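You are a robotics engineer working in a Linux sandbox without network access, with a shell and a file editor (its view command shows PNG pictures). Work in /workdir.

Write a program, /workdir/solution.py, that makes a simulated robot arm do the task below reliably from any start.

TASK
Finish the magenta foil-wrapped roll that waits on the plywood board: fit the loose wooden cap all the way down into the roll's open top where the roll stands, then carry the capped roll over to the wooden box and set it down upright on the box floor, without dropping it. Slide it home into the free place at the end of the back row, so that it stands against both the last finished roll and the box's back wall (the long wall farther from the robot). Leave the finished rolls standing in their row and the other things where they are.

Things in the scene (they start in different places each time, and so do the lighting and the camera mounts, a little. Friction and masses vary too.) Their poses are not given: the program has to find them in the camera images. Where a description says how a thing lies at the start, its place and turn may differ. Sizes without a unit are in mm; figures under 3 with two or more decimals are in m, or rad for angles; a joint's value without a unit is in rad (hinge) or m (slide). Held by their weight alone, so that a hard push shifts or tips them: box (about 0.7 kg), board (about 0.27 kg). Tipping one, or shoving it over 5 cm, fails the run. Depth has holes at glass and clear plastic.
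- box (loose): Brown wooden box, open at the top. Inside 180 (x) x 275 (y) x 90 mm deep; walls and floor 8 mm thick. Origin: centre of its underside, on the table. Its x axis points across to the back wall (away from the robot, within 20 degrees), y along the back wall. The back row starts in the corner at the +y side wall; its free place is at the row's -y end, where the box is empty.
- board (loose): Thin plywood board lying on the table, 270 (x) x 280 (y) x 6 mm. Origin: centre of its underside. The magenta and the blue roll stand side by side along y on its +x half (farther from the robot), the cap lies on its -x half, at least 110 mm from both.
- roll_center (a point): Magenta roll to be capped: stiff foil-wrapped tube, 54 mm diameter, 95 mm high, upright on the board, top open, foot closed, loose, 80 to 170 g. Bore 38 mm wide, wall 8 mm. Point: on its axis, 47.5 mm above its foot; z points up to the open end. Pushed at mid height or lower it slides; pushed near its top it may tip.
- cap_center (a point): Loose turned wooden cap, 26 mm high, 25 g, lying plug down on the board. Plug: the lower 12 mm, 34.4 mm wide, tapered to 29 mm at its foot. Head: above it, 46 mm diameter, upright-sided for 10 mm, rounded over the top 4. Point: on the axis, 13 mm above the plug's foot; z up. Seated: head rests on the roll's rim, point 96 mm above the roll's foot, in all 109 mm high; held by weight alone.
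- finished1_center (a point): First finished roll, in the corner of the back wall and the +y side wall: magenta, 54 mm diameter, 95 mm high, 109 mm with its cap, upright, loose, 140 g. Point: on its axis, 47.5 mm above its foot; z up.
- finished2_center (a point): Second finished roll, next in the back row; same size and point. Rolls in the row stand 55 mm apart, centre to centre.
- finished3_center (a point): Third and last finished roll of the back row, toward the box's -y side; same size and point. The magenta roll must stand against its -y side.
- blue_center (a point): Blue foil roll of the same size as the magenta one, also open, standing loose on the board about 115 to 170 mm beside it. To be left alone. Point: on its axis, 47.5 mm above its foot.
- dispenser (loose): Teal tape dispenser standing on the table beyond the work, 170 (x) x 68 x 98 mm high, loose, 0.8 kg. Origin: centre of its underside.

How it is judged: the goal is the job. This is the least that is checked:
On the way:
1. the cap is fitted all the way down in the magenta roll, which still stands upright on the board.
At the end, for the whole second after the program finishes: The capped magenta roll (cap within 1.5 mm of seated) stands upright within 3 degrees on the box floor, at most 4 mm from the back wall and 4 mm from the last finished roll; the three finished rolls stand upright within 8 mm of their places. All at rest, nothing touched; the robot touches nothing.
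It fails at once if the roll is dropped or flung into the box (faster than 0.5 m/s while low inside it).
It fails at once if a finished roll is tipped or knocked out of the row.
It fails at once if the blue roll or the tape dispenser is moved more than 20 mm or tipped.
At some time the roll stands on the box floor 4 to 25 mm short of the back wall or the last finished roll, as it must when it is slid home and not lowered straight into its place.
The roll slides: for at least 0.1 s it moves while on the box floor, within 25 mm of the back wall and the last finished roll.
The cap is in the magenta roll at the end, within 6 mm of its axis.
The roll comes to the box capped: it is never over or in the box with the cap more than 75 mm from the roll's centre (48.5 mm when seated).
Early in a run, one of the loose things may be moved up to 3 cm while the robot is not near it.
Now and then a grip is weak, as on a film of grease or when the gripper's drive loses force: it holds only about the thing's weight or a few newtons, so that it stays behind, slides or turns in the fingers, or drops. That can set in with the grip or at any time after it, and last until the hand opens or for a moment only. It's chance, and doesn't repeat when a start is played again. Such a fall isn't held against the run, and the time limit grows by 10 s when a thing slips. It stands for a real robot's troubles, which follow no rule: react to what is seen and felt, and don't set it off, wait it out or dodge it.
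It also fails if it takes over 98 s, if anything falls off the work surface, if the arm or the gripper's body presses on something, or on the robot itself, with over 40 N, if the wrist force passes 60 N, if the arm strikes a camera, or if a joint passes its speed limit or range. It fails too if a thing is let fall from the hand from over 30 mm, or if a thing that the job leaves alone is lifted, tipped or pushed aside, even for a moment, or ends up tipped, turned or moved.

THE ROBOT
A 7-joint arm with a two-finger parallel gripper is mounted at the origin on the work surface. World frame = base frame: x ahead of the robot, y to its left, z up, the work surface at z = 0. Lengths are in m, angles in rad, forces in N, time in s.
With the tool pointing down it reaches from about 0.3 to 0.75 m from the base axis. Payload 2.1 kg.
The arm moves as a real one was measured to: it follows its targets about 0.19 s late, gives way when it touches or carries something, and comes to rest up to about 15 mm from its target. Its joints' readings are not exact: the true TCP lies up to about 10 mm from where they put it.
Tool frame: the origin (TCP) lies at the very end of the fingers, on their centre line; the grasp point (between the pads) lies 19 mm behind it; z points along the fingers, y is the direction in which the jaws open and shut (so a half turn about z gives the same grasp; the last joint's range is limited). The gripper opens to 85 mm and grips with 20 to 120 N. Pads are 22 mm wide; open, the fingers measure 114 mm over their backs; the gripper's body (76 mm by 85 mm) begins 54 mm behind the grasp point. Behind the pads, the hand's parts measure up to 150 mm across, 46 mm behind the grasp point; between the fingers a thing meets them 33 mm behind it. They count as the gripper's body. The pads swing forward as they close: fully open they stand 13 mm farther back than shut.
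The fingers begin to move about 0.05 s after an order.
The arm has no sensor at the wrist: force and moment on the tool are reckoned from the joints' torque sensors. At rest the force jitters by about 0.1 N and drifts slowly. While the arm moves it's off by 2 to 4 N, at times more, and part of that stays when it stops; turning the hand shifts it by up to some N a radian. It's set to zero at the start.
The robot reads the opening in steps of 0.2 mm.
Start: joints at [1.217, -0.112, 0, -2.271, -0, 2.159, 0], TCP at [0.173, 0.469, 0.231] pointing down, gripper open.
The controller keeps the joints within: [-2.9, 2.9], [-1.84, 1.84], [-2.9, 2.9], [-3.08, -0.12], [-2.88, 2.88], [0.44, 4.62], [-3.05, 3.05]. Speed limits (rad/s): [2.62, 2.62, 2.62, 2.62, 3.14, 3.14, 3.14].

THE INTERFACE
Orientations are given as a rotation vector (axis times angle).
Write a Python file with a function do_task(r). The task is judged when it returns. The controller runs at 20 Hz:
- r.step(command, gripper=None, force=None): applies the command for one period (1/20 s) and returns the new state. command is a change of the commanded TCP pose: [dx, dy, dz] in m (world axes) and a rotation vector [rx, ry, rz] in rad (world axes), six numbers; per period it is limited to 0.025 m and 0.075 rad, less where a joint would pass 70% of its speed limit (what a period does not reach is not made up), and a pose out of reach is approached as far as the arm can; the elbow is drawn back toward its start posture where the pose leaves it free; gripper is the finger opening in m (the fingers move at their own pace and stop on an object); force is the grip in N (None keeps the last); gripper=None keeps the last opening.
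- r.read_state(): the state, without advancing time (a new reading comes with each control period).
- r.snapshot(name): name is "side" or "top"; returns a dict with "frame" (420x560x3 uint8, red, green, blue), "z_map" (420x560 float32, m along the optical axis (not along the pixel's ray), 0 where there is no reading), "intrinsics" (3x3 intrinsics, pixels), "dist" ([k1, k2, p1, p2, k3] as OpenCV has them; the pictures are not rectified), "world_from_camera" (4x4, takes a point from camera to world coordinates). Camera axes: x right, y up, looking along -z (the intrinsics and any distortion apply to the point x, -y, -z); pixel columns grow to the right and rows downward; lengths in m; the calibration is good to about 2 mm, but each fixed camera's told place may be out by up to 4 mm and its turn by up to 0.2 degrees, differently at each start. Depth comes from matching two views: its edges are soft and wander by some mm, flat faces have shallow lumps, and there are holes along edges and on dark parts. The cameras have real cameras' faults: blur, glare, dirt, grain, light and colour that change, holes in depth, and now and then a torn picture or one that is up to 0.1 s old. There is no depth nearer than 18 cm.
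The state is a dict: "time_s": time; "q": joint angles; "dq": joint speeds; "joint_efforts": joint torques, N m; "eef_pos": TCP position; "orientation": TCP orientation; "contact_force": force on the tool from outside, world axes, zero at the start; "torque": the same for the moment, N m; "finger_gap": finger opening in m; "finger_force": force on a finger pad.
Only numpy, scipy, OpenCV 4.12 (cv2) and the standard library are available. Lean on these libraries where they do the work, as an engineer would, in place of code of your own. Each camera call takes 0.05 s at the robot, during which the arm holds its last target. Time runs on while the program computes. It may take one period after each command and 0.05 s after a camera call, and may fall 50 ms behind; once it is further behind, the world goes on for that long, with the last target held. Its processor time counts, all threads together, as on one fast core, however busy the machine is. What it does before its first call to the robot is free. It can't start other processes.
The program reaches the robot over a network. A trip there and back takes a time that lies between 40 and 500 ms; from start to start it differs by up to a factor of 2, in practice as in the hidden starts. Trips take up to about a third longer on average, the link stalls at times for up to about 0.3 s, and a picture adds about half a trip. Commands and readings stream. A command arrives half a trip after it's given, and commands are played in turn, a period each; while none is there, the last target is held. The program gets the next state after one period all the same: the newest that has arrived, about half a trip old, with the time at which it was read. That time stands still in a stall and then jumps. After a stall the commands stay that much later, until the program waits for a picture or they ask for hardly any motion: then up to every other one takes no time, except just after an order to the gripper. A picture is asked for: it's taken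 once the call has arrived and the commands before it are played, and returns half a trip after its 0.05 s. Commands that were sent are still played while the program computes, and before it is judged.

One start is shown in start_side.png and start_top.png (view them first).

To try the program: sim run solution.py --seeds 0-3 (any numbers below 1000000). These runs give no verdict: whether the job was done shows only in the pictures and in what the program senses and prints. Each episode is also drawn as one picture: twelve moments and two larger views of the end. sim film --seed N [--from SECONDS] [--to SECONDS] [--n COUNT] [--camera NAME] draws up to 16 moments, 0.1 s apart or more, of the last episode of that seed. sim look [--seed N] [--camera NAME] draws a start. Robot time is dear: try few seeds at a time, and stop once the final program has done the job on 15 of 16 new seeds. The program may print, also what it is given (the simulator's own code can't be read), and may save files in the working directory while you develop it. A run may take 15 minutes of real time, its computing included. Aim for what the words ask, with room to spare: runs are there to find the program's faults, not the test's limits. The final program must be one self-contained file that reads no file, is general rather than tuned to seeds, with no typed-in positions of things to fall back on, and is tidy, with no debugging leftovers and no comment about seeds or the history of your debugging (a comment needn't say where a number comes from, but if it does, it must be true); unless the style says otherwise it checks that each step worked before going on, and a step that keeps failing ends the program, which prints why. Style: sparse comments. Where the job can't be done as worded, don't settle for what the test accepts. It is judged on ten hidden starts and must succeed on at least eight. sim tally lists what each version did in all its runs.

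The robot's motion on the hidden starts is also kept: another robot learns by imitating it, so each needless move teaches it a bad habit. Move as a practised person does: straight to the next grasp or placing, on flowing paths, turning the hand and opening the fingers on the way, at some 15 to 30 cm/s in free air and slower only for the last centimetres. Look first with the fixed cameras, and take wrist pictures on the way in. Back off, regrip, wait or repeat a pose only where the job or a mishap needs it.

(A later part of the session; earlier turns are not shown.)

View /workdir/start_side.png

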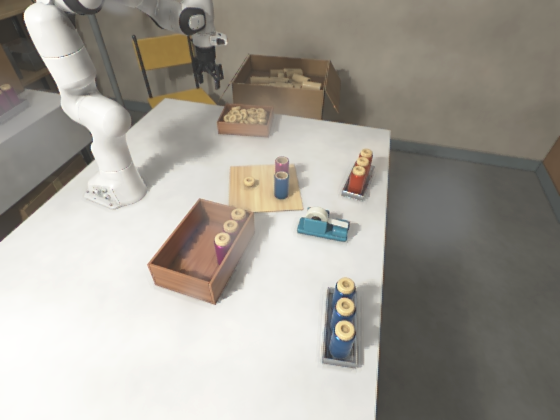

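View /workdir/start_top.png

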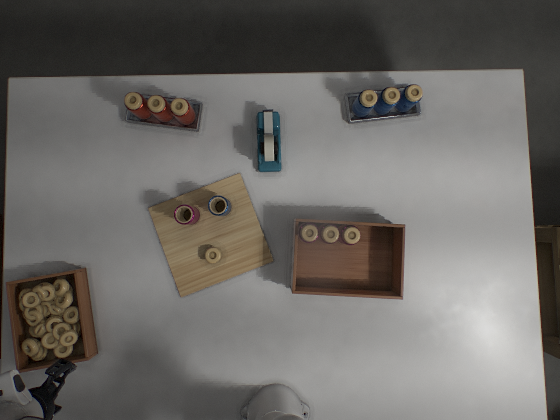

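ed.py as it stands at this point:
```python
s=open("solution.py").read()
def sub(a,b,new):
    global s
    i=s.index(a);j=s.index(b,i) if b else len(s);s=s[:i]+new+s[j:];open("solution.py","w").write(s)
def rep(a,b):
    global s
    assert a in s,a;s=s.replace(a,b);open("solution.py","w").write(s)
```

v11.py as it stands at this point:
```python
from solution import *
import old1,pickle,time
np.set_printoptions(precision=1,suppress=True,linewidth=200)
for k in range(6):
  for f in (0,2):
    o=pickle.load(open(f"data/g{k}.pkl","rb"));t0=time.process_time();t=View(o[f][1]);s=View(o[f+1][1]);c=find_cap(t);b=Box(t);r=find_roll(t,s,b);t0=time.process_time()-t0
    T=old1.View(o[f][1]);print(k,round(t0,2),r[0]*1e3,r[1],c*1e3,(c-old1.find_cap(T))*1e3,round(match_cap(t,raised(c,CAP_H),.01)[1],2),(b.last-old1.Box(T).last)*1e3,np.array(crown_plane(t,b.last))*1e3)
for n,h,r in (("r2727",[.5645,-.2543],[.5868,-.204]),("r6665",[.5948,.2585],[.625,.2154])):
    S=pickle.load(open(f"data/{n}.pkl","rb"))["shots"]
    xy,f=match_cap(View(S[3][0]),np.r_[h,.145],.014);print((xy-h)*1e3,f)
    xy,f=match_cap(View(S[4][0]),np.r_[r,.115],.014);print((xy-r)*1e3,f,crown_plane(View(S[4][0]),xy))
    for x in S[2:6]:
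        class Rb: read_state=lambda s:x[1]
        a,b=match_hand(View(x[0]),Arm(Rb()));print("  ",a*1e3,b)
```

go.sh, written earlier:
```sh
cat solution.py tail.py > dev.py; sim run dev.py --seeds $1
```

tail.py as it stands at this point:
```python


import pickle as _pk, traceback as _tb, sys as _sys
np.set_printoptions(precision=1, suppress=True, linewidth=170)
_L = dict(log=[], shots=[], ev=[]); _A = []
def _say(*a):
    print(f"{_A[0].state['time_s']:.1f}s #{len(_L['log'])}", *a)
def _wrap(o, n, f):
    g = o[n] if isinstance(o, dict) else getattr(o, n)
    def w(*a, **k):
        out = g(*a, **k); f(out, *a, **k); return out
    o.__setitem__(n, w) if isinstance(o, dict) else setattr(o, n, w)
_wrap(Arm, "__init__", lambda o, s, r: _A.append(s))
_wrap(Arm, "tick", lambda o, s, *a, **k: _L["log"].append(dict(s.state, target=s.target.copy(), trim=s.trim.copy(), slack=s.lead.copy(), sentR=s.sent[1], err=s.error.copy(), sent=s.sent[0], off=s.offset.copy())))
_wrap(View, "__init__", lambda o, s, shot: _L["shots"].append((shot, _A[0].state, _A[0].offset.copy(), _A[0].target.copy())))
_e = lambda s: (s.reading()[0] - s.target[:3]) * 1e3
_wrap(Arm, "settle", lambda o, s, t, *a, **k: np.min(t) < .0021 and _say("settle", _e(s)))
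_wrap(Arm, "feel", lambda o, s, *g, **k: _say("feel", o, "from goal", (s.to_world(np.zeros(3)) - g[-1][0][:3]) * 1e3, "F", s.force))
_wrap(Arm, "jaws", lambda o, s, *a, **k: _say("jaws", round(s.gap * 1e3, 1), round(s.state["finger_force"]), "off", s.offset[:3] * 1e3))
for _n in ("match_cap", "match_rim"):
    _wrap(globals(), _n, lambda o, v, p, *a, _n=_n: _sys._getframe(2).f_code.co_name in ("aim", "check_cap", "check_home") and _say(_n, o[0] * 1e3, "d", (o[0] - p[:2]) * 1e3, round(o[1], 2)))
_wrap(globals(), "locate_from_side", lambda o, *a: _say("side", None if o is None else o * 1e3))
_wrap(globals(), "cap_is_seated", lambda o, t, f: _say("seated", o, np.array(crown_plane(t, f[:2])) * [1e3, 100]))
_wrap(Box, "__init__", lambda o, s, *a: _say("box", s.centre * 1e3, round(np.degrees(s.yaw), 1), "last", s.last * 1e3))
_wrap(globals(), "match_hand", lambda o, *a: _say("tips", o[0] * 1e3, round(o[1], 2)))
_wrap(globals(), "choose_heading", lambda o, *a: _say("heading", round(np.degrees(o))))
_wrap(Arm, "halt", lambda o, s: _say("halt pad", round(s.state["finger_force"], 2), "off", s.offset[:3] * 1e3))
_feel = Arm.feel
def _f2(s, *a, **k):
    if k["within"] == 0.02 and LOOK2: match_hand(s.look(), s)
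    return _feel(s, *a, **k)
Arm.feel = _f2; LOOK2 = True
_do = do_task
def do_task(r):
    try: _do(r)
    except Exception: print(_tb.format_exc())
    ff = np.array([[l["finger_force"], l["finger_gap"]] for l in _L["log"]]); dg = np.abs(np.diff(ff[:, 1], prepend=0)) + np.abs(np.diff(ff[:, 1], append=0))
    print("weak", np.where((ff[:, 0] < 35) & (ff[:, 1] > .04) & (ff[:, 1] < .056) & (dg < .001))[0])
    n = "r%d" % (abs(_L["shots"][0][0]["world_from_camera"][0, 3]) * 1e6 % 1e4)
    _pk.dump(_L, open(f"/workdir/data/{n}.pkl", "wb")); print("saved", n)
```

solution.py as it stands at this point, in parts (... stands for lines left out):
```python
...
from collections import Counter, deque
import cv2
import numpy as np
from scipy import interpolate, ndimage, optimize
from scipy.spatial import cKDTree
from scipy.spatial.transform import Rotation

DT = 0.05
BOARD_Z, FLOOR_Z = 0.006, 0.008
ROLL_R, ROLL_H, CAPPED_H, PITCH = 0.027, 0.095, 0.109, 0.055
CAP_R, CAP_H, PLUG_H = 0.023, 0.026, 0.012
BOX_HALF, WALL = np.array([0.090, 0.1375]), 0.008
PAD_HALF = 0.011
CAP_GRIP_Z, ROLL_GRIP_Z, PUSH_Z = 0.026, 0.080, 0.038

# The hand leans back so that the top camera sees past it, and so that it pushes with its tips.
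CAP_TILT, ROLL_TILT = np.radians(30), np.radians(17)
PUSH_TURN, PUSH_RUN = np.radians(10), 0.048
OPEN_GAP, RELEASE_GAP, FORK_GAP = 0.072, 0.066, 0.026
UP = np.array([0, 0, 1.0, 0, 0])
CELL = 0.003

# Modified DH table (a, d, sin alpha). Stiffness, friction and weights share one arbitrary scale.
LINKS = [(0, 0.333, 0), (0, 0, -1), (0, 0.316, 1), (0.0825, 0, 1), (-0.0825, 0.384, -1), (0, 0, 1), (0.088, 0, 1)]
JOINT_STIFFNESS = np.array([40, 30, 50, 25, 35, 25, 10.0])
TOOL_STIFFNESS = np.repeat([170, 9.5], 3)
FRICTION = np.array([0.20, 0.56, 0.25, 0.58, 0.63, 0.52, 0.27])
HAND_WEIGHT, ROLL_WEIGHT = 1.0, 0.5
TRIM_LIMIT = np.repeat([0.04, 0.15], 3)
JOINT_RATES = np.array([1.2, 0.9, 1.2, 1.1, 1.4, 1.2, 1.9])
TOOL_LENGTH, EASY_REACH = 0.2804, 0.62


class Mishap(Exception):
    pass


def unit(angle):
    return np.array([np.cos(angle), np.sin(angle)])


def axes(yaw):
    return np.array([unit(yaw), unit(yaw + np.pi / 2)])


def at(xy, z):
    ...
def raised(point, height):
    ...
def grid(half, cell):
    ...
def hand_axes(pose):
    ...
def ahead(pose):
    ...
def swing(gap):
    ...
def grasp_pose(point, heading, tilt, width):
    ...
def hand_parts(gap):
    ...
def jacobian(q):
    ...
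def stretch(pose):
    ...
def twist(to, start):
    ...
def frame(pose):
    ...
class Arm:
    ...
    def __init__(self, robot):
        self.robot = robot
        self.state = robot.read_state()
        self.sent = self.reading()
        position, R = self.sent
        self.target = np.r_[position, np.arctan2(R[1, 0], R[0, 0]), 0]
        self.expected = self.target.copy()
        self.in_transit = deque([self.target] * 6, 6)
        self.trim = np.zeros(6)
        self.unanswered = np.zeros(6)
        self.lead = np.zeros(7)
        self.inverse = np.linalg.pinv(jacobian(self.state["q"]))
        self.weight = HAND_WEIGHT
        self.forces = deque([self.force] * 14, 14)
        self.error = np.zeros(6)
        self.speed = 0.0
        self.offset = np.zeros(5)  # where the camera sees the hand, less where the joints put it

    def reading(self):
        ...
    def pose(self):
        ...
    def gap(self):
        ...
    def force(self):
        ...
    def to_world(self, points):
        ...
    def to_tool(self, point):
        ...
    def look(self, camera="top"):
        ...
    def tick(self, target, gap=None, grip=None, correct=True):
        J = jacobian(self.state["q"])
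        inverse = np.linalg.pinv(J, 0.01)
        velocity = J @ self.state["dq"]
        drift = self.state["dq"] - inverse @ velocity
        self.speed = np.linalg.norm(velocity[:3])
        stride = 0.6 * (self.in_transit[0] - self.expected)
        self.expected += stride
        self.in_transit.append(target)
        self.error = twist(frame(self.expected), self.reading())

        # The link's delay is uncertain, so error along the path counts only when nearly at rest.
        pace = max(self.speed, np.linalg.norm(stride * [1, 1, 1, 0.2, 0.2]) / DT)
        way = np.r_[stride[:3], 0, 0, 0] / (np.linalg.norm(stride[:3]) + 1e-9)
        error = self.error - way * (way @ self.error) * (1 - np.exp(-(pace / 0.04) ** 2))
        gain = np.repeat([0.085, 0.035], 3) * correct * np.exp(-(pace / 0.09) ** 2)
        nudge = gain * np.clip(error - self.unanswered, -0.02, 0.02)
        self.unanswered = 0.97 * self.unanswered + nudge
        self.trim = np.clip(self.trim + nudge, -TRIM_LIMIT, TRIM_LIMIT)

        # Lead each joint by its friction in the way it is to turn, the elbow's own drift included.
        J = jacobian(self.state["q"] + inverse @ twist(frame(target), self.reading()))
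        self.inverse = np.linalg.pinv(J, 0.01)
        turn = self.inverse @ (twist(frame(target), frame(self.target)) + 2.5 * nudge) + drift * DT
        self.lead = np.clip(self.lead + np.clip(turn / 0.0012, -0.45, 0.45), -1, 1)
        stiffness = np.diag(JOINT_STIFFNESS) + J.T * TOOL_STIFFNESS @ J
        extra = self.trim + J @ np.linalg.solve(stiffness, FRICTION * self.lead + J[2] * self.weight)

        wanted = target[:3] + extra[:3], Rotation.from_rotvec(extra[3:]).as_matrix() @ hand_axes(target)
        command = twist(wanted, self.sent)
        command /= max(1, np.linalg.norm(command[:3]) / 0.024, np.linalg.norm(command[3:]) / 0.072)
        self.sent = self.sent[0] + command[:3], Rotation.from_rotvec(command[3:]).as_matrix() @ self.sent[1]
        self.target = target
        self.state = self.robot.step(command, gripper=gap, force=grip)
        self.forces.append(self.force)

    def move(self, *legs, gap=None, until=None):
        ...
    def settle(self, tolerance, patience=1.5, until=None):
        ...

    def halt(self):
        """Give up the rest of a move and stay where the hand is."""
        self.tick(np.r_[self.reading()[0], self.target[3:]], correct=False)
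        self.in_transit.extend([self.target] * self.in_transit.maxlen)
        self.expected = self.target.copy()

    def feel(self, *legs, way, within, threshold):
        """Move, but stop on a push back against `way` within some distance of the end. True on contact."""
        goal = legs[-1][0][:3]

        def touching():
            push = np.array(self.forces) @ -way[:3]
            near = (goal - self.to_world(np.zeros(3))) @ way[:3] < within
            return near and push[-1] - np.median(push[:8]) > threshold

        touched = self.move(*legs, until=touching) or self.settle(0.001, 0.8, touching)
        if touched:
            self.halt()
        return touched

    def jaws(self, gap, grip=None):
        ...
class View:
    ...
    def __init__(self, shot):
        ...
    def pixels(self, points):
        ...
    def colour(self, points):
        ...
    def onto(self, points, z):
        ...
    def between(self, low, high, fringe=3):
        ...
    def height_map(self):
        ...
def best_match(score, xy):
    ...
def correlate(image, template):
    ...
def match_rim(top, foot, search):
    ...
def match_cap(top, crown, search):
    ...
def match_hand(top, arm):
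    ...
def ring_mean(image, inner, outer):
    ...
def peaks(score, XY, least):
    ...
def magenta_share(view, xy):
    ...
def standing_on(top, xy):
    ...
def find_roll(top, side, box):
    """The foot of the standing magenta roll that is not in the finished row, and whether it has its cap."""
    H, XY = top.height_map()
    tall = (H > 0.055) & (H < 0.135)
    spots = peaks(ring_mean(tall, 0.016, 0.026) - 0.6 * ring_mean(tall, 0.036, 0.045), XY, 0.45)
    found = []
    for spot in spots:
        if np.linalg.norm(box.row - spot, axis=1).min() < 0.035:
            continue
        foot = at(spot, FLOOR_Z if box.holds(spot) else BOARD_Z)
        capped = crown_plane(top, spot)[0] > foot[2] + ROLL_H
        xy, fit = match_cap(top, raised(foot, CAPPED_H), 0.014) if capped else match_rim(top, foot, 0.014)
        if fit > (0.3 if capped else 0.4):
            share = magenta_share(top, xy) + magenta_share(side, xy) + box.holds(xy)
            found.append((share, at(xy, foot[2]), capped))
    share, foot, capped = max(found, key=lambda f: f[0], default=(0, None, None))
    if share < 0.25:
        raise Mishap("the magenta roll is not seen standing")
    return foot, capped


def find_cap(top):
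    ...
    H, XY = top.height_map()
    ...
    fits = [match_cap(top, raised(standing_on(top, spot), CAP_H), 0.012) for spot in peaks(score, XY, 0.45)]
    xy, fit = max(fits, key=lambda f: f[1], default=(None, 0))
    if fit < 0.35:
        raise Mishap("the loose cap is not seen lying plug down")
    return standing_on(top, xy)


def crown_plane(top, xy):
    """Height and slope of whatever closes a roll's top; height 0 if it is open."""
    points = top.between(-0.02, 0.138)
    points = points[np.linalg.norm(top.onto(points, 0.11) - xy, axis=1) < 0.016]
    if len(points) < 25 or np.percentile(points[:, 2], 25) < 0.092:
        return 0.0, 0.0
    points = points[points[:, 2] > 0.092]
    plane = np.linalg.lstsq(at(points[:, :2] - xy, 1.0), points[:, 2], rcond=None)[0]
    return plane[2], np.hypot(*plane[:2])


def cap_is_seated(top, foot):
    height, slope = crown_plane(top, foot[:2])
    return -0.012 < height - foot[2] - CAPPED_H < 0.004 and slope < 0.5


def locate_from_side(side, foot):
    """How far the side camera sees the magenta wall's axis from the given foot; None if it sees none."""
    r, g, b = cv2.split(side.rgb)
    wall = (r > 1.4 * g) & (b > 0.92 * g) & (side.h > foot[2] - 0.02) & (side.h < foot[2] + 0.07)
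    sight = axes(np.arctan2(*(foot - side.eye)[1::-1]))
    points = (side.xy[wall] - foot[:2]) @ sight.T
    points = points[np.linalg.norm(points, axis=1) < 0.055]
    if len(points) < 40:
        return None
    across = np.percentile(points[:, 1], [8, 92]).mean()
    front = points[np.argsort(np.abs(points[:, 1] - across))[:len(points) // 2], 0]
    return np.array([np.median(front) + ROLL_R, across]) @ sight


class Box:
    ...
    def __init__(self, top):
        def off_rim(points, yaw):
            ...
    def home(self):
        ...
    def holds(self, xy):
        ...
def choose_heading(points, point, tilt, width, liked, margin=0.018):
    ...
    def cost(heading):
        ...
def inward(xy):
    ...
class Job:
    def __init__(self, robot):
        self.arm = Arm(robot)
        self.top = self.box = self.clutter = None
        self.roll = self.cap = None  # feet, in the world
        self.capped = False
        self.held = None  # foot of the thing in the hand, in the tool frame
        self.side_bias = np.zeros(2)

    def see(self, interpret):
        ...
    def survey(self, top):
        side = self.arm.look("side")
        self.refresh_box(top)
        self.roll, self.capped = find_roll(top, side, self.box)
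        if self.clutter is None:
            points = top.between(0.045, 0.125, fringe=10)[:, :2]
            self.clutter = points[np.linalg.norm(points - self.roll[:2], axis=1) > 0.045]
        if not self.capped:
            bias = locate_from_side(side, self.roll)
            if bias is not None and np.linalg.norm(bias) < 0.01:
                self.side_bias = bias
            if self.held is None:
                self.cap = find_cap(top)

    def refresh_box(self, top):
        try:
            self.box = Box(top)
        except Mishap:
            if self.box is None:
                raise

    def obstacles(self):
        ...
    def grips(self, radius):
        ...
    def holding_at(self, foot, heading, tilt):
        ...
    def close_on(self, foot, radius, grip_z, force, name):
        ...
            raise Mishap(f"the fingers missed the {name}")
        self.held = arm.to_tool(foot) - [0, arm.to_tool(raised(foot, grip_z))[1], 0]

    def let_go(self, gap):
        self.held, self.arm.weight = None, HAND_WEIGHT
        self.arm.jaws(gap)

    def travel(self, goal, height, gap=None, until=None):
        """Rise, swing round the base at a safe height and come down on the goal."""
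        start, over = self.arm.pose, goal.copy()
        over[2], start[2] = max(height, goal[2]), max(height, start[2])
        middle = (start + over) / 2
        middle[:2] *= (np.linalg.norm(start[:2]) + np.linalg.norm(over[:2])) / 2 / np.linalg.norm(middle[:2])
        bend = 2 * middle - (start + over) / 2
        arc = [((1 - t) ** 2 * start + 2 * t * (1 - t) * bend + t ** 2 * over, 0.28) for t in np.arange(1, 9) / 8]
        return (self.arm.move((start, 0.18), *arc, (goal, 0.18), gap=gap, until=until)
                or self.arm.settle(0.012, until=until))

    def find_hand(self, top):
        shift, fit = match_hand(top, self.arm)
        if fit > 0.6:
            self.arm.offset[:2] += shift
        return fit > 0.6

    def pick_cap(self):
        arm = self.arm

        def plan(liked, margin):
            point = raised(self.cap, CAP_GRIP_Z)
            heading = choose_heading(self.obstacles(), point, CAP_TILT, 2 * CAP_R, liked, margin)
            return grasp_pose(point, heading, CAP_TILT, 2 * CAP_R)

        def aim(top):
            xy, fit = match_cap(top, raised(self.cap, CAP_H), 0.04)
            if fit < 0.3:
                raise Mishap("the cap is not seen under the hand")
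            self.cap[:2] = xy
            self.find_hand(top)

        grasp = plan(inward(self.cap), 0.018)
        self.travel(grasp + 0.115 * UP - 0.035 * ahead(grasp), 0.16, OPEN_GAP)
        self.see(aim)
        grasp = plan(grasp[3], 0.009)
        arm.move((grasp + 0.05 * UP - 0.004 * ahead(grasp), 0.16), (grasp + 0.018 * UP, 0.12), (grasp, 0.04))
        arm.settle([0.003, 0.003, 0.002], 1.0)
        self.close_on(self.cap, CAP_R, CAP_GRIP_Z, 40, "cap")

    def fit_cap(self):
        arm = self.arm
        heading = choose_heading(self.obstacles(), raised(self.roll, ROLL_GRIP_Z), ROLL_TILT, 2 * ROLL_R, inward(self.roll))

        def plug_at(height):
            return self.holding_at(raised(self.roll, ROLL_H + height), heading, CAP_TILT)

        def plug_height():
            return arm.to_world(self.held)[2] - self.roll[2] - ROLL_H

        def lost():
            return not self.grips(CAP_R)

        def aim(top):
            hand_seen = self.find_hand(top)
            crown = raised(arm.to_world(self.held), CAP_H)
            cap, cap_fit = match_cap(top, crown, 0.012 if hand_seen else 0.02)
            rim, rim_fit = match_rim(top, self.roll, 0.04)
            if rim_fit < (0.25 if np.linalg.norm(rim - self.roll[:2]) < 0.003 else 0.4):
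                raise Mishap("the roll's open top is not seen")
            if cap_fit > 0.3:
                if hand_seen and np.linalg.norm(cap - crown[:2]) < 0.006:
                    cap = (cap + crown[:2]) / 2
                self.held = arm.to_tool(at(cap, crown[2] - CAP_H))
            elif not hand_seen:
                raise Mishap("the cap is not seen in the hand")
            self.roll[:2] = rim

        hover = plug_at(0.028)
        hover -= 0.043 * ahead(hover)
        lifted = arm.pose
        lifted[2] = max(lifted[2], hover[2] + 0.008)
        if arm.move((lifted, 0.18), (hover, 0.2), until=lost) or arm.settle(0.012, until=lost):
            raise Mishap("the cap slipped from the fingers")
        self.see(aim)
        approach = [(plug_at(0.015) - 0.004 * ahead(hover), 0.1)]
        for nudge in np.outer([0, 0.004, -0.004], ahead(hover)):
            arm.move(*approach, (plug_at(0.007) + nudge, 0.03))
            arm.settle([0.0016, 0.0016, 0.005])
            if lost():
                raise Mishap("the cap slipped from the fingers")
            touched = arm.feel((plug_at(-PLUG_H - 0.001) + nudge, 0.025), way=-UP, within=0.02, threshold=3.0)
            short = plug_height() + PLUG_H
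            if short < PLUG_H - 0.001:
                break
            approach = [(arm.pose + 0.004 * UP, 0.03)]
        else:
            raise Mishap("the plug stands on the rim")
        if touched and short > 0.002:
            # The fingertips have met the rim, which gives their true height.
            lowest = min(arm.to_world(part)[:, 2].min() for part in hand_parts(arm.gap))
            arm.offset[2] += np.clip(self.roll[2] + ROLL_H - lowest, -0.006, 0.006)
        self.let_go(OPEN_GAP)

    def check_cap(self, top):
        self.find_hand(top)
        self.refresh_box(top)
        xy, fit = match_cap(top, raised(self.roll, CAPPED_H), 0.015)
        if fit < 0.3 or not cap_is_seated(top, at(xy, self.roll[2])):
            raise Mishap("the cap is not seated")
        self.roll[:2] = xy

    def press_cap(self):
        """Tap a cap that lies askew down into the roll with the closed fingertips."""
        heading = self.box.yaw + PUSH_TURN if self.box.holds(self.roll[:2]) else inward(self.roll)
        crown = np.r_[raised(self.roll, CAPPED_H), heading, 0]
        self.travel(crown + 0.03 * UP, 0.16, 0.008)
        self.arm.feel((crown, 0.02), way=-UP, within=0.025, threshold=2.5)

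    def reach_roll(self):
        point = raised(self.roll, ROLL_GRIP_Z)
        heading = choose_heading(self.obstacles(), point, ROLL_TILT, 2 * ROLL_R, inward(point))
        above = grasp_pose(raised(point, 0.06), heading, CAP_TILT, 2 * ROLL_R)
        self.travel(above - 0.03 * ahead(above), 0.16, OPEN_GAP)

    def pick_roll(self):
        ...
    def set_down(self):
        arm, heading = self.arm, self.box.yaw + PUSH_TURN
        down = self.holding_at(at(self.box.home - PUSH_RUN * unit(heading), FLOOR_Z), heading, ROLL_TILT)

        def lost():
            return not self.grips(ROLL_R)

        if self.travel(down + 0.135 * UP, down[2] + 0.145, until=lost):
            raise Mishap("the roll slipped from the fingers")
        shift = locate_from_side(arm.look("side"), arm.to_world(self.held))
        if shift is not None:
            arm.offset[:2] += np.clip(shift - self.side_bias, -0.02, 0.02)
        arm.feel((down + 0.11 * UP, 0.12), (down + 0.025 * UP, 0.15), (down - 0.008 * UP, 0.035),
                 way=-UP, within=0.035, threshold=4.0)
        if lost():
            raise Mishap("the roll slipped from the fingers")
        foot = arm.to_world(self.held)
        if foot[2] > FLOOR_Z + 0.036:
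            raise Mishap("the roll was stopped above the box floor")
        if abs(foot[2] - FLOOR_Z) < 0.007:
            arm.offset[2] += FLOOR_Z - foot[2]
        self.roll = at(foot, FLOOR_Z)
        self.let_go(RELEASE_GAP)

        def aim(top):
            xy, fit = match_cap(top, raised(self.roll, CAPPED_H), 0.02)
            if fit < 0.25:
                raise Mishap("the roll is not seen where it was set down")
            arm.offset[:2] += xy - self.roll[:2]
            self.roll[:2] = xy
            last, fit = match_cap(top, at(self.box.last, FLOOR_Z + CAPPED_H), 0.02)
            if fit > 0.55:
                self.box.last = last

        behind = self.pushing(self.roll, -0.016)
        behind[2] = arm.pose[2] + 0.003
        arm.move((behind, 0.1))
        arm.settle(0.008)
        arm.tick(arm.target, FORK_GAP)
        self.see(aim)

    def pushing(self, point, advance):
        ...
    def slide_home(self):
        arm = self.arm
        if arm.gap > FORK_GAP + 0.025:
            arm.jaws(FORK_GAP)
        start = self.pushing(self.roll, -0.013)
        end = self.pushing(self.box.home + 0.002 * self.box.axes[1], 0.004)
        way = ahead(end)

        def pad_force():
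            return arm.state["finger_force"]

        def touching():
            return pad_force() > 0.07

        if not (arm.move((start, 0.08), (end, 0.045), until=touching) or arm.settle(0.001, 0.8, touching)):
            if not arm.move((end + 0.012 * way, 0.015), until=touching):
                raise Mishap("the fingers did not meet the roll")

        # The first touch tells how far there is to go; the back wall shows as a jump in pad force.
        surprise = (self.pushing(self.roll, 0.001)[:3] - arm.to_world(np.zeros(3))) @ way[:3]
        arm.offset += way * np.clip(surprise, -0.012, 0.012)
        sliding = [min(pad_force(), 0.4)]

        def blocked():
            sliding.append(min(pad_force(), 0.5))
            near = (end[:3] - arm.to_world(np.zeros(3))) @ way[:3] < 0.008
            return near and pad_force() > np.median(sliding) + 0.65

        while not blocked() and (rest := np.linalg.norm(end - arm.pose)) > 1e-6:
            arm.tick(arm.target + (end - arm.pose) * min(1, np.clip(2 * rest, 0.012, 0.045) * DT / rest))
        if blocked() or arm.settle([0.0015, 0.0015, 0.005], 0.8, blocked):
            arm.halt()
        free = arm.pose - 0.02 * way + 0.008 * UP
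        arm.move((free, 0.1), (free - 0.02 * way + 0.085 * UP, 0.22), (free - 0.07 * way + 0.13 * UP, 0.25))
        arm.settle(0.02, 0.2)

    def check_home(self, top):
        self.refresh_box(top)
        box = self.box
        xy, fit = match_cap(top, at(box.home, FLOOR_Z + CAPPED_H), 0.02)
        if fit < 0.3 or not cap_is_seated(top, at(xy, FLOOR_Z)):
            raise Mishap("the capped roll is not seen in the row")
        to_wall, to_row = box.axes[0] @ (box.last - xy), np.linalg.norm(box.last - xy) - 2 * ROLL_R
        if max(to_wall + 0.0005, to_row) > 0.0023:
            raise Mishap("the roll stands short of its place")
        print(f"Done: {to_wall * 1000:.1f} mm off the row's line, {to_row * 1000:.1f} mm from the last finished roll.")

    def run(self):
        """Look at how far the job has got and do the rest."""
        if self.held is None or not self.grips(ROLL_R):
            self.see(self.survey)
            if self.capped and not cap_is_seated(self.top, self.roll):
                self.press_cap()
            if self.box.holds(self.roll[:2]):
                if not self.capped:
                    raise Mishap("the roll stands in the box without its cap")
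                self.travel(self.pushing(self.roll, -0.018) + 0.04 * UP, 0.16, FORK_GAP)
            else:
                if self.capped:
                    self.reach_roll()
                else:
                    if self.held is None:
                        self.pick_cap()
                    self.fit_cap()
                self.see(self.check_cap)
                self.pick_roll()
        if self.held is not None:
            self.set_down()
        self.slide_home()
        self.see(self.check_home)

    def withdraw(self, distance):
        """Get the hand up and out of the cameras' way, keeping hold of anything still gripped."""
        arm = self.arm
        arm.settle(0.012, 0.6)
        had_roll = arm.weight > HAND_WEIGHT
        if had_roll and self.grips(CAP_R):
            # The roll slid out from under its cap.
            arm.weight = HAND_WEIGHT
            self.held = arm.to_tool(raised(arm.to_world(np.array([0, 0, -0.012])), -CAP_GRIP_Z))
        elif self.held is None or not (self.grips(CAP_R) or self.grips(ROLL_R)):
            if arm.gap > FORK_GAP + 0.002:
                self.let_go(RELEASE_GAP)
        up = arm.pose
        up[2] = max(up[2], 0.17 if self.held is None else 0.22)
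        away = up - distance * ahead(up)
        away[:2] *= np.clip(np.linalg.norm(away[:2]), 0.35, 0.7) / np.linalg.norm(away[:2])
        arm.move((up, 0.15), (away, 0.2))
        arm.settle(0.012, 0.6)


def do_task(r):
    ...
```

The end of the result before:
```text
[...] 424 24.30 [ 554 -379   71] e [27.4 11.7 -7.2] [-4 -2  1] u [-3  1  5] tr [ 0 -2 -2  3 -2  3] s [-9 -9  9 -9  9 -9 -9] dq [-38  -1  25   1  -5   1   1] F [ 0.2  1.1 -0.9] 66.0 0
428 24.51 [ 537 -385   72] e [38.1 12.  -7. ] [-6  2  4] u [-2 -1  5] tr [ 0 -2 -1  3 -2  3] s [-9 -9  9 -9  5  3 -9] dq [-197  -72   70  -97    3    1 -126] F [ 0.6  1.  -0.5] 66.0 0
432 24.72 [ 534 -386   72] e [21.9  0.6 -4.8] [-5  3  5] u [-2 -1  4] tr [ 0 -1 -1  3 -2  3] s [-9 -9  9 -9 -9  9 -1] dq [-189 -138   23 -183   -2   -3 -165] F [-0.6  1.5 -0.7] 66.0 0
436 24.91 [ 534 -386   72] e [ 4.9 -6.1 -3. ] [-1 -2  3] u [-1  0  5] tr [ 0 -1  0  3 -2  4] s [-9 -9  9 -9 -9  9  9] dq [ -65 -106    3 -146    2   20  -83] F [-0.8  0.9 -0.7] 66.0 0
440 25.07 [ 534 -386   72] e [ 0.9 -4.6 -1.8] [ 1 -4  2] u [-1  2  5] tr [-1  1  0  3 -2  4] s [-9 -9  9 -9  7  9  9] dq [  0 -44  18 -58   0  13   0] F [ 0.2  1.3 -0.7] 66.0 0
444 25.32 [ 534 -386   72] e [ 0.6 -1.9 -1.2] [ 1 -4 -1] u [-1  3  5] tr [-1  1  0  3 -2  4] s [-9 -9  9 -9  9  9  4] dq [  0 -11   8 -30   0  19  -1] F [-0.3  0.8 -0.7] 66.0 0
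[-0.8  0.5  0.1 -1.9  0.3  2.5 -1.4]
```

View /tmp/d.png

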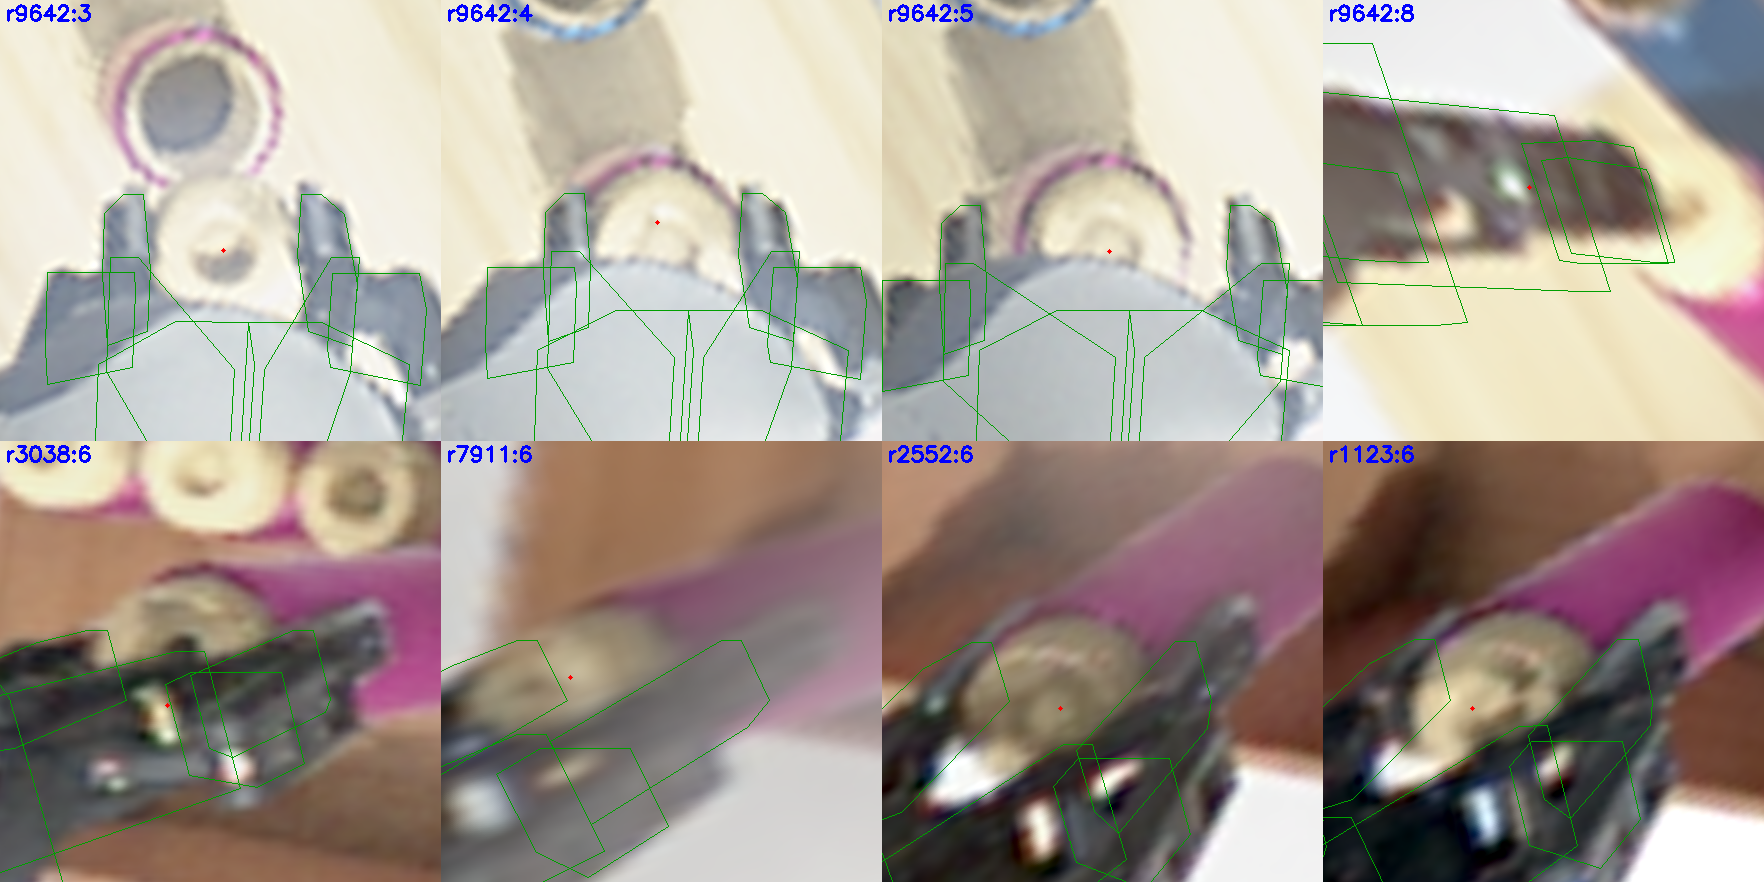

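```bash
cd /workdir; python3 - <<'E'
from ed import *
sub("def locate_from_side","class Box","")
rep("        self.side_bias = np.zeros(2)\n","        self.felt_wall = False\n")
sub("        if not self.capped:\n            bias","    def refresh_box","""        if not self.capped and self.held is None:
            self.cap = find_cap(top)

""")
rep("np.radians(30), np.radians(17)","np.radians(34), np.radians(17)")
sub("def crown_plane","class Box",'''def crown_plane(top, xy):
    """Height and slope of what closes a roll's top: height 0 if it is open, nan if it is hidden."""
    points = top.between(-0.02, 0.138)
    points = points[np.linalg.norm(top.onto(points, 0.11) - xy, axis=1) < 0.016]
    if len(points) < 70:
        return np.nan, np.nan
    if np.percentile(points[:, 2], 25) < 0.09:
        return 0.0, 0.0
    points = points[points[:, 2] > 0.09]
    plane = np.linalg.lstsq(at(points[:, :2] - xy, 1.0), points[:, 2], rcond=None)[0]
    return plane[2], np.hypot(*plane[:2])


def cap_is_amiss(top, foot):
    height, slope = crown_plane(top, foot[:2])
    return abs(height - foot[2] - CAPPED_H + 0.005) > 0.009 or slope > 0.5


''')
sub("        capped = crown_plane","            share = magenta","""        height = crown_plane(top, spot)[0]
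        (cap, cap_fit), (rim, rim_fit) = match_cap(top, raised(foot, CAPPED_H), 0.014), match_rim(top, foot, 0.014)
        capped = cap_fit > rim_fit if np.isnan(height) else height > foot[2] + ROLL_H
        xy, fit = (cap, cap_fit) if capped else (rim, rim_fit)
        if fit > (0.3 if capped else 0.4):
""")
rep("if fit < 0.3 or not cap_is_seated(top, at(xy, self.roll[2])):\n            raise Mishap(\"the cap is not seated\")\n        self.roll[:2] = xy",
 "if fit < 0.22 or cap_is_amiss(top, at(xy, self.roll[2])):\n            raise Mishap(\"the cap is not seated\")\n        if fit > 0.4 and np.linalg.norm(xy - self.roll[:2]) > 0.004:\n            self.roll[:2] = xy")
rep("not cap_is_seated","cap_is_amiss")
rep("        self.speed = 0.0\n","        self.velocity = np.zeros(3)\n")
rep("self.speed = np.linalg.norm(velocity[:3])","self.velocity = velocity[:3]")
rep("    @property\n    def force","    @property\n    def speed(self):\n        return np.linalg.norm(self.velocity)\n\n    @property\n    def force")
rep("def feel(self, *legs, way, within, threshold):","def lower(self, *legs, within, abort=None):")
sub('        """Move, but stop on a push','        if touched:\n            self.halt','''        """Move, but stop on being held up within some height of the end, or on `abort`. True if stopped."""
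        floor = legs[-1][0][2]

        def touching():
            lift = np.array(self.forces)[:, 2]
            near = self.to_world(np.zeros(3))[2] - floor < within and self.pose[2] - floor < within
            near = near and np.linalg.norm((self.pose - legs[-1][0])[:2]) < 0.005
            return (near and lift[-1] - np.median(lift[:8]) > 3 and self.velocity[2] > -0.018) or (abort and abort())

        touched = self.move(*legs, until=touching) or self.settle([0.004, 0.004, 0.0012], 0.8, touching)
''')
rep("arm.feel((plug_at(-PLUG_H - 0.001) + nudge, 0.025), way=-UP, within=0.02, threshold=3.0)","arm.lower((plug_at(-PLUG_H - 0.001) + nudge, 0.025), within=0.02)")
rep("self.arm.feel((crown, 0.02), way=-UP, within=0.025, threshold=2.5)","self.arm.lower((crown, 0.02), within=0.025)")
rep("if touched and short > 0.002:","if short > (0.002 if touched else 0.003):")
sub("    def travel(","    def find_hand",'''    def route(self, goal, height):
        """Legs that rise, swing round the base at a safe height and come down on the goal."""
        arm = self.arm
        # The joints' error turns with the base.
        arm.offset[:2] = arm.offset[:2] @ axes(np.arctan2(*goal[1::-1]) - np.arctan2(*arm.pose[1::-1]))
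        start, over = arm.pose, goal.copy()
        over[2], start[2] = max(height, goal[2]), max(height, start[2])
        middle = (start + over) / 2
        middle[:2] *= (np.linalg.norm(start[:2]) + np.linalg.norm(over[:2])) / 2 / np.linalg.norm(middle[:2])
        bend = 2 * middle - (start + over) / 2
        arc = [((1 - t) ** 2 * start + 2 * t * (1 - t) * bend + t ** 2 * over, 0.28) for t in np.linspace(0.1, 0.93, 8)]
        return [(start, 0.18), *arc, (over, 0.18), (goal, 0.15)]

    def travel(self, goal, gap):
        self.arm.move(*self.route(goal, SAFE_Z), gap=gap)
        self.arm.settle(0.012)

''')
rep(", 0.16, OPEN_GAP)",", OPEN_GAP)");rep(", 0.16, FORK_GAP)",", FORK_GAP)");rep(", 0.16, 0.008)",", 0.008)")
rep("PUSH_Z = 0.026, 0.080, 0.038","PUSH_Z, SAFE_Z = 0.026, 0.080, 0.038, 0.16")
sub("        if self.travel(down","        if lost():\n            raise Mishap(\"the roll slipped from the fingers\")\n        foot",'''        landing = (down - 0.009 * UP, 0.035)
        arm.lower(*self.route(down + 0.025 * UP, down[2] + 0.148), landing, within=0.036, abort=lost)
        if not lost() and arm.to_world(self.held)[2] > FLOOR_Z + 0.008:
            # Stopped early: make sure that the roll, sunk in the grip, really stands.
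            arm.settle(0.002, 0.5)
            arm.lower(landing, within=0.036, abort=lost)
''')
rep('''        self.let_go(RELEASE_GAP)

        def aim''','''        self.let_go(RELEASE_GAP)

    def get_behind_roll(self):
        arm = self.arm

        def aim''')
rep("            self.set_down()\n","            self.set_down()\n            self.get_behind_roll()\n")
rep("if fit > 0.55:\n                self.box.last","if fit > 0.55 and np.linalg.norm(last - self.box.last) > 0.003:\n                self.box.last")
rep("0.002 * self.box.axes[1]","0.0033 * self.box.axes[1]")
rep("        if blocked() or arm.settle([0.0015, 0.0015, 0.005], 0.8, blocked):","        self.felt_wall = blocked() or arm.settle([0.0015, 0.0015, 0.005], 0.8, blocked)\n        if self.felt_wall:")
rep("max(to_wall + 0.0005, to_row) > 0.0023","to_wall > (0.003 if self.felt_wall else 0.0015) or to_row > 0.0023")
sub("    def withdraw",None,'''    def withdraw(self, view_blocked):
        """Get the hand up and out of the cameras' way, keeping hold of anything still gripped."""
        arm = self.arm
        arm.settle(0.012, 0.6)
        if arm.weight > HAND_WEIGHT and self.grips(CAP_R):
            # The roll slid out from under its cap.
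            arm.weight = HAND_WEIGHT
            self.held = arm.to_tool(raised(arm.to_world(np.array([0, 0, -0.012])), -CAP_GRIP_Z))
            self.cap_tilt = ROLL_TILT
        elif self.held is None or not (self.grips(CAP_R) or self.grips(ROLL_R)):
            if FORK_GAP + 0.002 < arm.gap < RELEASE_GAP - 0.003 or self.held is not None:
                self.let_go(RELEASE_GAP)
        up = arm.pose
        low = up[2] < SAFE_Z
        if low or view_blocked:
            up[2] = max(up[2], SAFE_Z + 0.06 * (arm.weight > HAND_WEIGHT))
            away = up - (0.08 if view_blocked else 0.03) * ahead(up)
            away[:2] *= np.clip(np.linalg.norm(away[:2]), 0.35, 0.66) / np.linalg.norm(away[:2])
            arm.move((up, 0.15), (away, 0.2))
            arm.settle(0.012, 0.6)


def do_task(r):
    job, mishaps = Job(r), Counter()
    while True:
        try:
            return job.run()
        except Mishap as mishap:
            mishaps[str(mishap)] += 1
            if mishaps[str(mishap)] == 3 or job.arm.state["time_s"] > 90:
                print(f"Giving up: {mishap}.")
                return
            print(f"Trying again: {mishap}.")
            job.withdraw(isinstance(mishap, NotSeen))
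''')
rep("class Mishap(Exception):\n    pass\n","class Mishap(Exception):\n    pass\n\n\nclass NotSeen(Mishap):\n    pass\n")
import ed,re
ed.s=re.sub(r'Mishap\(("[^"]*not see)',r'NotSeen(\1',ed.s)
rep("        self.felt_wall = False\n","        self.cap_tilt = CAP_TILT  # the hand's tilt at which the held cap is level\n        self.felt_wall = False\n")
rep("height), heading, CAP_TILT)","height), heading, self.cap_tilt)")
rep('40, "cap")\n','40, "cap")\n        self.cap_tilt = CAP_TILT\n')
t=open("tail.py").read()
i=t.index("_feel = Arm.feel");j=t.index("_do = do_task");t=t[:i]+t[j:]
t="\n".join(l for l in t.split("\n") if "locate_from" not in l).replace('"feel", lambda','"lower", lambda').replace("cap_is_seated","cap_is_amiss").replace('"seated"','"amiss"').replace("< 35","< 15")
open("tail.py","w").write(t)
E
python3 v11.py | head -12; sh go.sh 17-20
```

```text
0 0.3 [ 586.7 -204.3    6. ] False [ 465.2 -129.9    6. ] [-0.1  0.3  0. ] 0.81 [0.3 0.4] [112.   79.4]
0 0.27 [ 586.7 -204.3    6. ] False [ 465.2 -130.     6. ] [0.  0.4 0. ] 0.8 [0.5 0.3] [112.4 166.1]
1 0.34 [ 552.2 -212.8    6. ] False [ 487.5 -289.1    6. ] [-0.3  0.3  0. ] 0.82 [1.2 0.9] [114.   29.6]
1 0.28 [ 552.2 -212.8    6. ] False [ 487.5 -289.1    6. ] [-0.3  0.3  0. ] 0.82 [1.  0.9] [113.   65.1]
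2 0.27 [658.3 209.2   6. ] False [536.2 400.    6. ] [0.6 0.7 0. ] 0.73 [0.2 0.1] [113.8  65.8]
2 0.29 [658.3 209.2   6. ] False [536.2 400.    6. ] [0.6 0.7 0. ] 0.72 [0.1 0.1] [114.4  37.7]
3 0.27 [625.  215.4   6. ] False [493.9 210.8   6. ] [-0.1  0.9  0. ] 0.79 [-0.2 -0.7] [111.1  44.5]
3 0.26 [625.  215.4   6. ] False [493.9 210.9   6. ] [-0.   0.9  0. ] 0.79 [-0.2 -0.6] [111.8 274.2]
4 0.26 [610.2 295.7   6. ] False [505.9 358.2   6. ] [0.3 1.4 0. ] 0.76 [-0.4 -0. ] [112.2 161.2]
4 0.28 [610.2 295.7   6. ] False [506.  358.2   6. ] [0.3 1.4 0. ] 0.76 [-0.4 -0. ] [111.6 185.6]
5 0.29 [ 626.3 -191.8    6. ] False [ 551.5 -150.5    6. ] [0.2 0.4 0. ] 0.79 [0.8 0.6] [110.2  82.9]
5 0.31 [ 626.3 -191.8    6. ] False [ 551.6 -150.5    6. ] [0.3 0.3 0. ] 0.79 [0.9 0.6] [110.4 188.3]
seed 17: ran (30.72 s, 0.55 s of it while the program computed)
  peaks (forces smoothed over 0.04 s; joint_speed as a share of its limit): {'wrist_N': 8.0, 'joint_speed': 0.54}
  printed:
    0.5s #0 box [563.9 195. ] -4.6 last [628.2 190.8]
    0.5s #0 heading 65
    6.2s #96 match_cap [ 484.4 -317.5] d [ 0.1 -0. ] 0.78
    6.2s #96 tips [-2.6  9.8] 0.84
    6.2s #96 heading 65
    8.6s #145 jaws 43.7 41 off [-2.6  9.8  0. ]
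    8.6s #145 heading 65
    11.3s #192 tips [-1.8 -2.5] 0.81
    11.3s #192 match_cap [ 565.2 -284.1] d [-1.2  4.3] 0.46
    11.3s #192 match_rim [ 586.  -244.7] d [0.1 0.1] 0.68
    15.1s #267 feel False from goal [-0.4 -0.6  1.5] F [0.3 1.1 3.2]
    15.6s #277 jaws 71.8 0 off [-4.4  7.3  0. ]
    16.0s #277 tips [-1.5  0.8] 0.87
    16.0s #277 box [563.2 195. ] -4.5 last [628.3 190.8]
    16.0s #277 match_cap [ 585.5 -244.3] d [-0.6  0.4] 0.66
    16.0s #277 amiss False [108.9  12.5]
    18.1s #318 jaws 52.4 59 off [-5.9  8.1  0. ]
    22.4s #403 feel True from goal [-2.1 -2.1 16.2] F [ 0.1 -0.7  4.5]
    22.8s #411 jaws 64.9 0 off [-9.5  3.2  0. ]
    24.5s #440 match_cap [568.  129.7] d [-6.2 -0.7] 0.84
    24.5s #440 match_cap [628.2 190.9] d [-0.  0.] 0.87
    24.7s #443 jaws 27.0 0 off [-15.8   2.6   0. ]
    27.5s #499 halt pad 1.44 off [-15.1   2.6   0. ]
    29.2s #527 box [561.9 195.7] -4.8 last [628.5 191.2]
    29.2s #527 match_cap [623.6 137.4] d [-0.4  0.1] 0.88
    29.2s #527 amiss False [110.1  10.8]
    Done: 0.4 mm off the row's line, -0.0 mm from the last finished roll.
    weak []
    saved r753
seed 18: ran (27.67 s, 0.54 s of it while the program computed)
  peaks (forces smoothed over 0.04 s; joint_speed as a share of its limit): {'wrist_N': 6.58, 'joint_speed': 0.48}
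  printed:
    0.3s #0 box [ 519.6 -233.4] -14.2 last [ 579.7 -251.4]
    0.3s #0 heading -65
    4.0s #59 match_cap [484.5 196.5] d [-0.  -0.1] 0.74
    4.0s #59 tips [-8.9  0.5] 0.89
    4.0s #59 heading -65
    6.3s #105 jaws 43.9 41 off [-8.9  0.5  0. ]
    6.3s #105 heading -65
    8.9s #152 tips [-0.7  2.2] 0.77
    8.9s #152 match_cap [596.  297.1] d [-3.4 -3.2] 0.39
    8.9s #152 match_rim [617.8 259.4] d [-0.  -0.1] 0.64
    11.4s #201 feel True from goal [ 0.5 -0.5  5.3] F [ 3.7 -2.   3.1]
    11.8s #209 jaws 71.4 0 off [-9.6  2.7 -3.6]
    12.0s #209 tips [0.5 1.1] 0.79
    12.0s #209 box [ 519.5 -234.1] -14.2 last [ 579.7 -251.4]
    12.0s #209 match_cap [616.8 257.6] d [-1.  -1.8] 0.64
    12.0s #209 amiss False [110.8  15.8]
    14.1s #249 jaws 52.6 57 off [-9.1  3.8 -3.6]
    19.4s #354 feel True from goal [-0.7  1.9  7.4] F [2.  0.3 3.8]
    19.7s #361 jaws 64.4 0 off [-2.6  9.5 -2. ]
    21.4s #390 match_cap [ 517.1 -295.2] d [-0.6  3.2] 0.85
    21.4s #390 match_cap [ 579.8 -251.4] d [0.1 0. ] 0.85
    21.7s #394 jaws 26.1 0 off [-3.2 12.7 -2. ]
    26.2s #481 box [ 518.7 -232.9] -14.2 last [ 579.8 -251.4]
    26.2s #481 match_cap [ 566.8 -303.1] d [0.3 0.6] 0.86
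    26.2s #481 amiss False [112.8  20.3]
    Done: -0.1 mm off the row's line, -0.7 mm from the last finished roll.
    weak []
    saved r1522
seed 19: ran (30.35 s, 0.57 s of it while the program computed)
  peaks (forces smoothed over 0.04 s; joint_speed as a share of its limit): {'wrist_N': 7.32, 'joint_speed': 0.53}
  printed:
    0.5s #0 box [ 456.9 -299.6] -15.0 last [ 517.6 -316.9]
    0.5s #0 heading -55
    4.4s #62 match_cap [428.5 386.9] d [ 0.1 -0.4] 0.68
    4.4s #62 tips [-6.  -1.1] 0.89
    4.4s #62 heading -55
    6.9s #111 jaws 43.9 41 off [-6.  -1.1  0. ]
    6.9s #111 heading -65
    9.7s #162 tips [-0.1  3.4] 0.81
    9.7s #162 match_cap [544.2 274. ] d [-1.6 -1.7] 0.59
    9.7s #162 match_rim [563.7 232.1] d [ 0. -0.] 0.72
    12.8s #223 feel True from goal [-0.5 -1.   4.8] F [-0.5 -1.1  3.1]
    13.3s #233 jaws 69.1 0 off [-6.1  2.3 -2.9]
    13.6s #233 tips [0.8 1.2] 0.84
    13.6s #233 box [ 456.9 -300.3] -14.9 last [ 517.7 -316.9]
    13.6s #233 match_cap [563.1 230.7] d [-0.6 -1.5] 0.76
    13.6s #233 amiss False [110.3  14.7]
    16.1s #280 jaws 52.9 58 off [-5.2  3.4 -2.9]
    21.6s #390 feel True from goal [-0.6  2.8  9. ] F [-1.1  0.8  3.9]
    22.1s #401 jaws 65.8 0 off [ 0.4  6.2 -2.9]
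    24.2s #433 match_cap [ 462.  -357.6] d [6.9 4.2] 0.89
    24.2s #433 match_cap [ 517.6 -316.9] d [-0.  0.] 0.89
    28.9s #519 box [ 456.1 -300.2] -14.9 last [ 518.  -316.3]
    28.9s #519 match_cap [ 505.8 -367.9] d [1.7 0.6] 0.88
    28.9s #519 amiss False [111.8  14.6]
    Done: -1.5 mm off the row's line, -1.0 mm from the last finished roll.
    weak []
    saved r3607
seed 20: ran (28.16 s, 0.59 s of it while the program computed)
  peaks (forces smoothed over 0.04 s; joint_speed as a share of its limit): {'wrist_N': 6.52, 'joint_speed': 0.47}
  printed:
    0.4s #0 box [ 553.1 -317.8] 0.9 last [ 616.8 -321.7]
    0.4s #0 heading -65
    4.1s #59 match_cap [491.7 163.4] d [ 0.  -0.1] 0.79
    4.1s #59 tips [-9.6 -3.9] 0.87
    4.1s #59 heading -65
    6.6s #109 jaws 43.9 41 off [-9.6 -3.9  0. ]
    6.6s #109 heading -65
    9.5s #157 tips [-0.5  3.6] 0.8
    9.5s #157 match_cap [595. 247.] d [-0.9 -1.3] 0.56
    9.5s #157 match_rim [613.6 205.9] d [ 0.1 -0. ] 0.72
    11.9s #206 feel True from goal [ 0.1 -0.3  4.8] F [ 3.  -4.2  5.2]
    12.3s #214 jaws 71.6 0 off [-10.1  -0.3  -3.3]
    12.5s #214 tips [1. 1.] 0.83
    12.5s #214 box [ 553.  -317.8] 0.8 last [ 616.8 -321.7]
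    12.5s #214 match_cap [612.1 204.4] d [-1.5 -1.5] 0.71
    12.5s #214 amiss False [110.5   7.4]
    14.6s #254 jaws 52.4 59 off [-9.1  0.7 -3.3]
    19.9s #359 feel True from goal [-0.6  2.6  8.4] F [1.4 0.2 4.2]
    20.2s #365 jaws 65.8 0 off [-5.1  7.6 -2.8]
    21.8s #393 match_cap [ 572.1 -382.7] d [ 2.4 -0.8] 0.89
    21.8s #393 match_cap [ 616.8 -321.7] d [-0.  0.] 0.89
    22.0s #397 jaws 26.1 0 off [-2.7  6.7 -2.8]
    24.9s #455 halt pad 1.28 off [-2.9  6.7 -2.8]
    26.7s #483 box [ 552.2 -318.2] 0.5 last [ 616.7 -321.8]
    26.7s #483 match_cap [ 618.  -374.6] d [0.9 1.2] 0.9
    26.7s #483 amiss False [111.6  27. ]
    Done: -0.9 mm off the row's line, -1.2 mm from the last finished roll.
    weak []
    saved r3912
4 run
```

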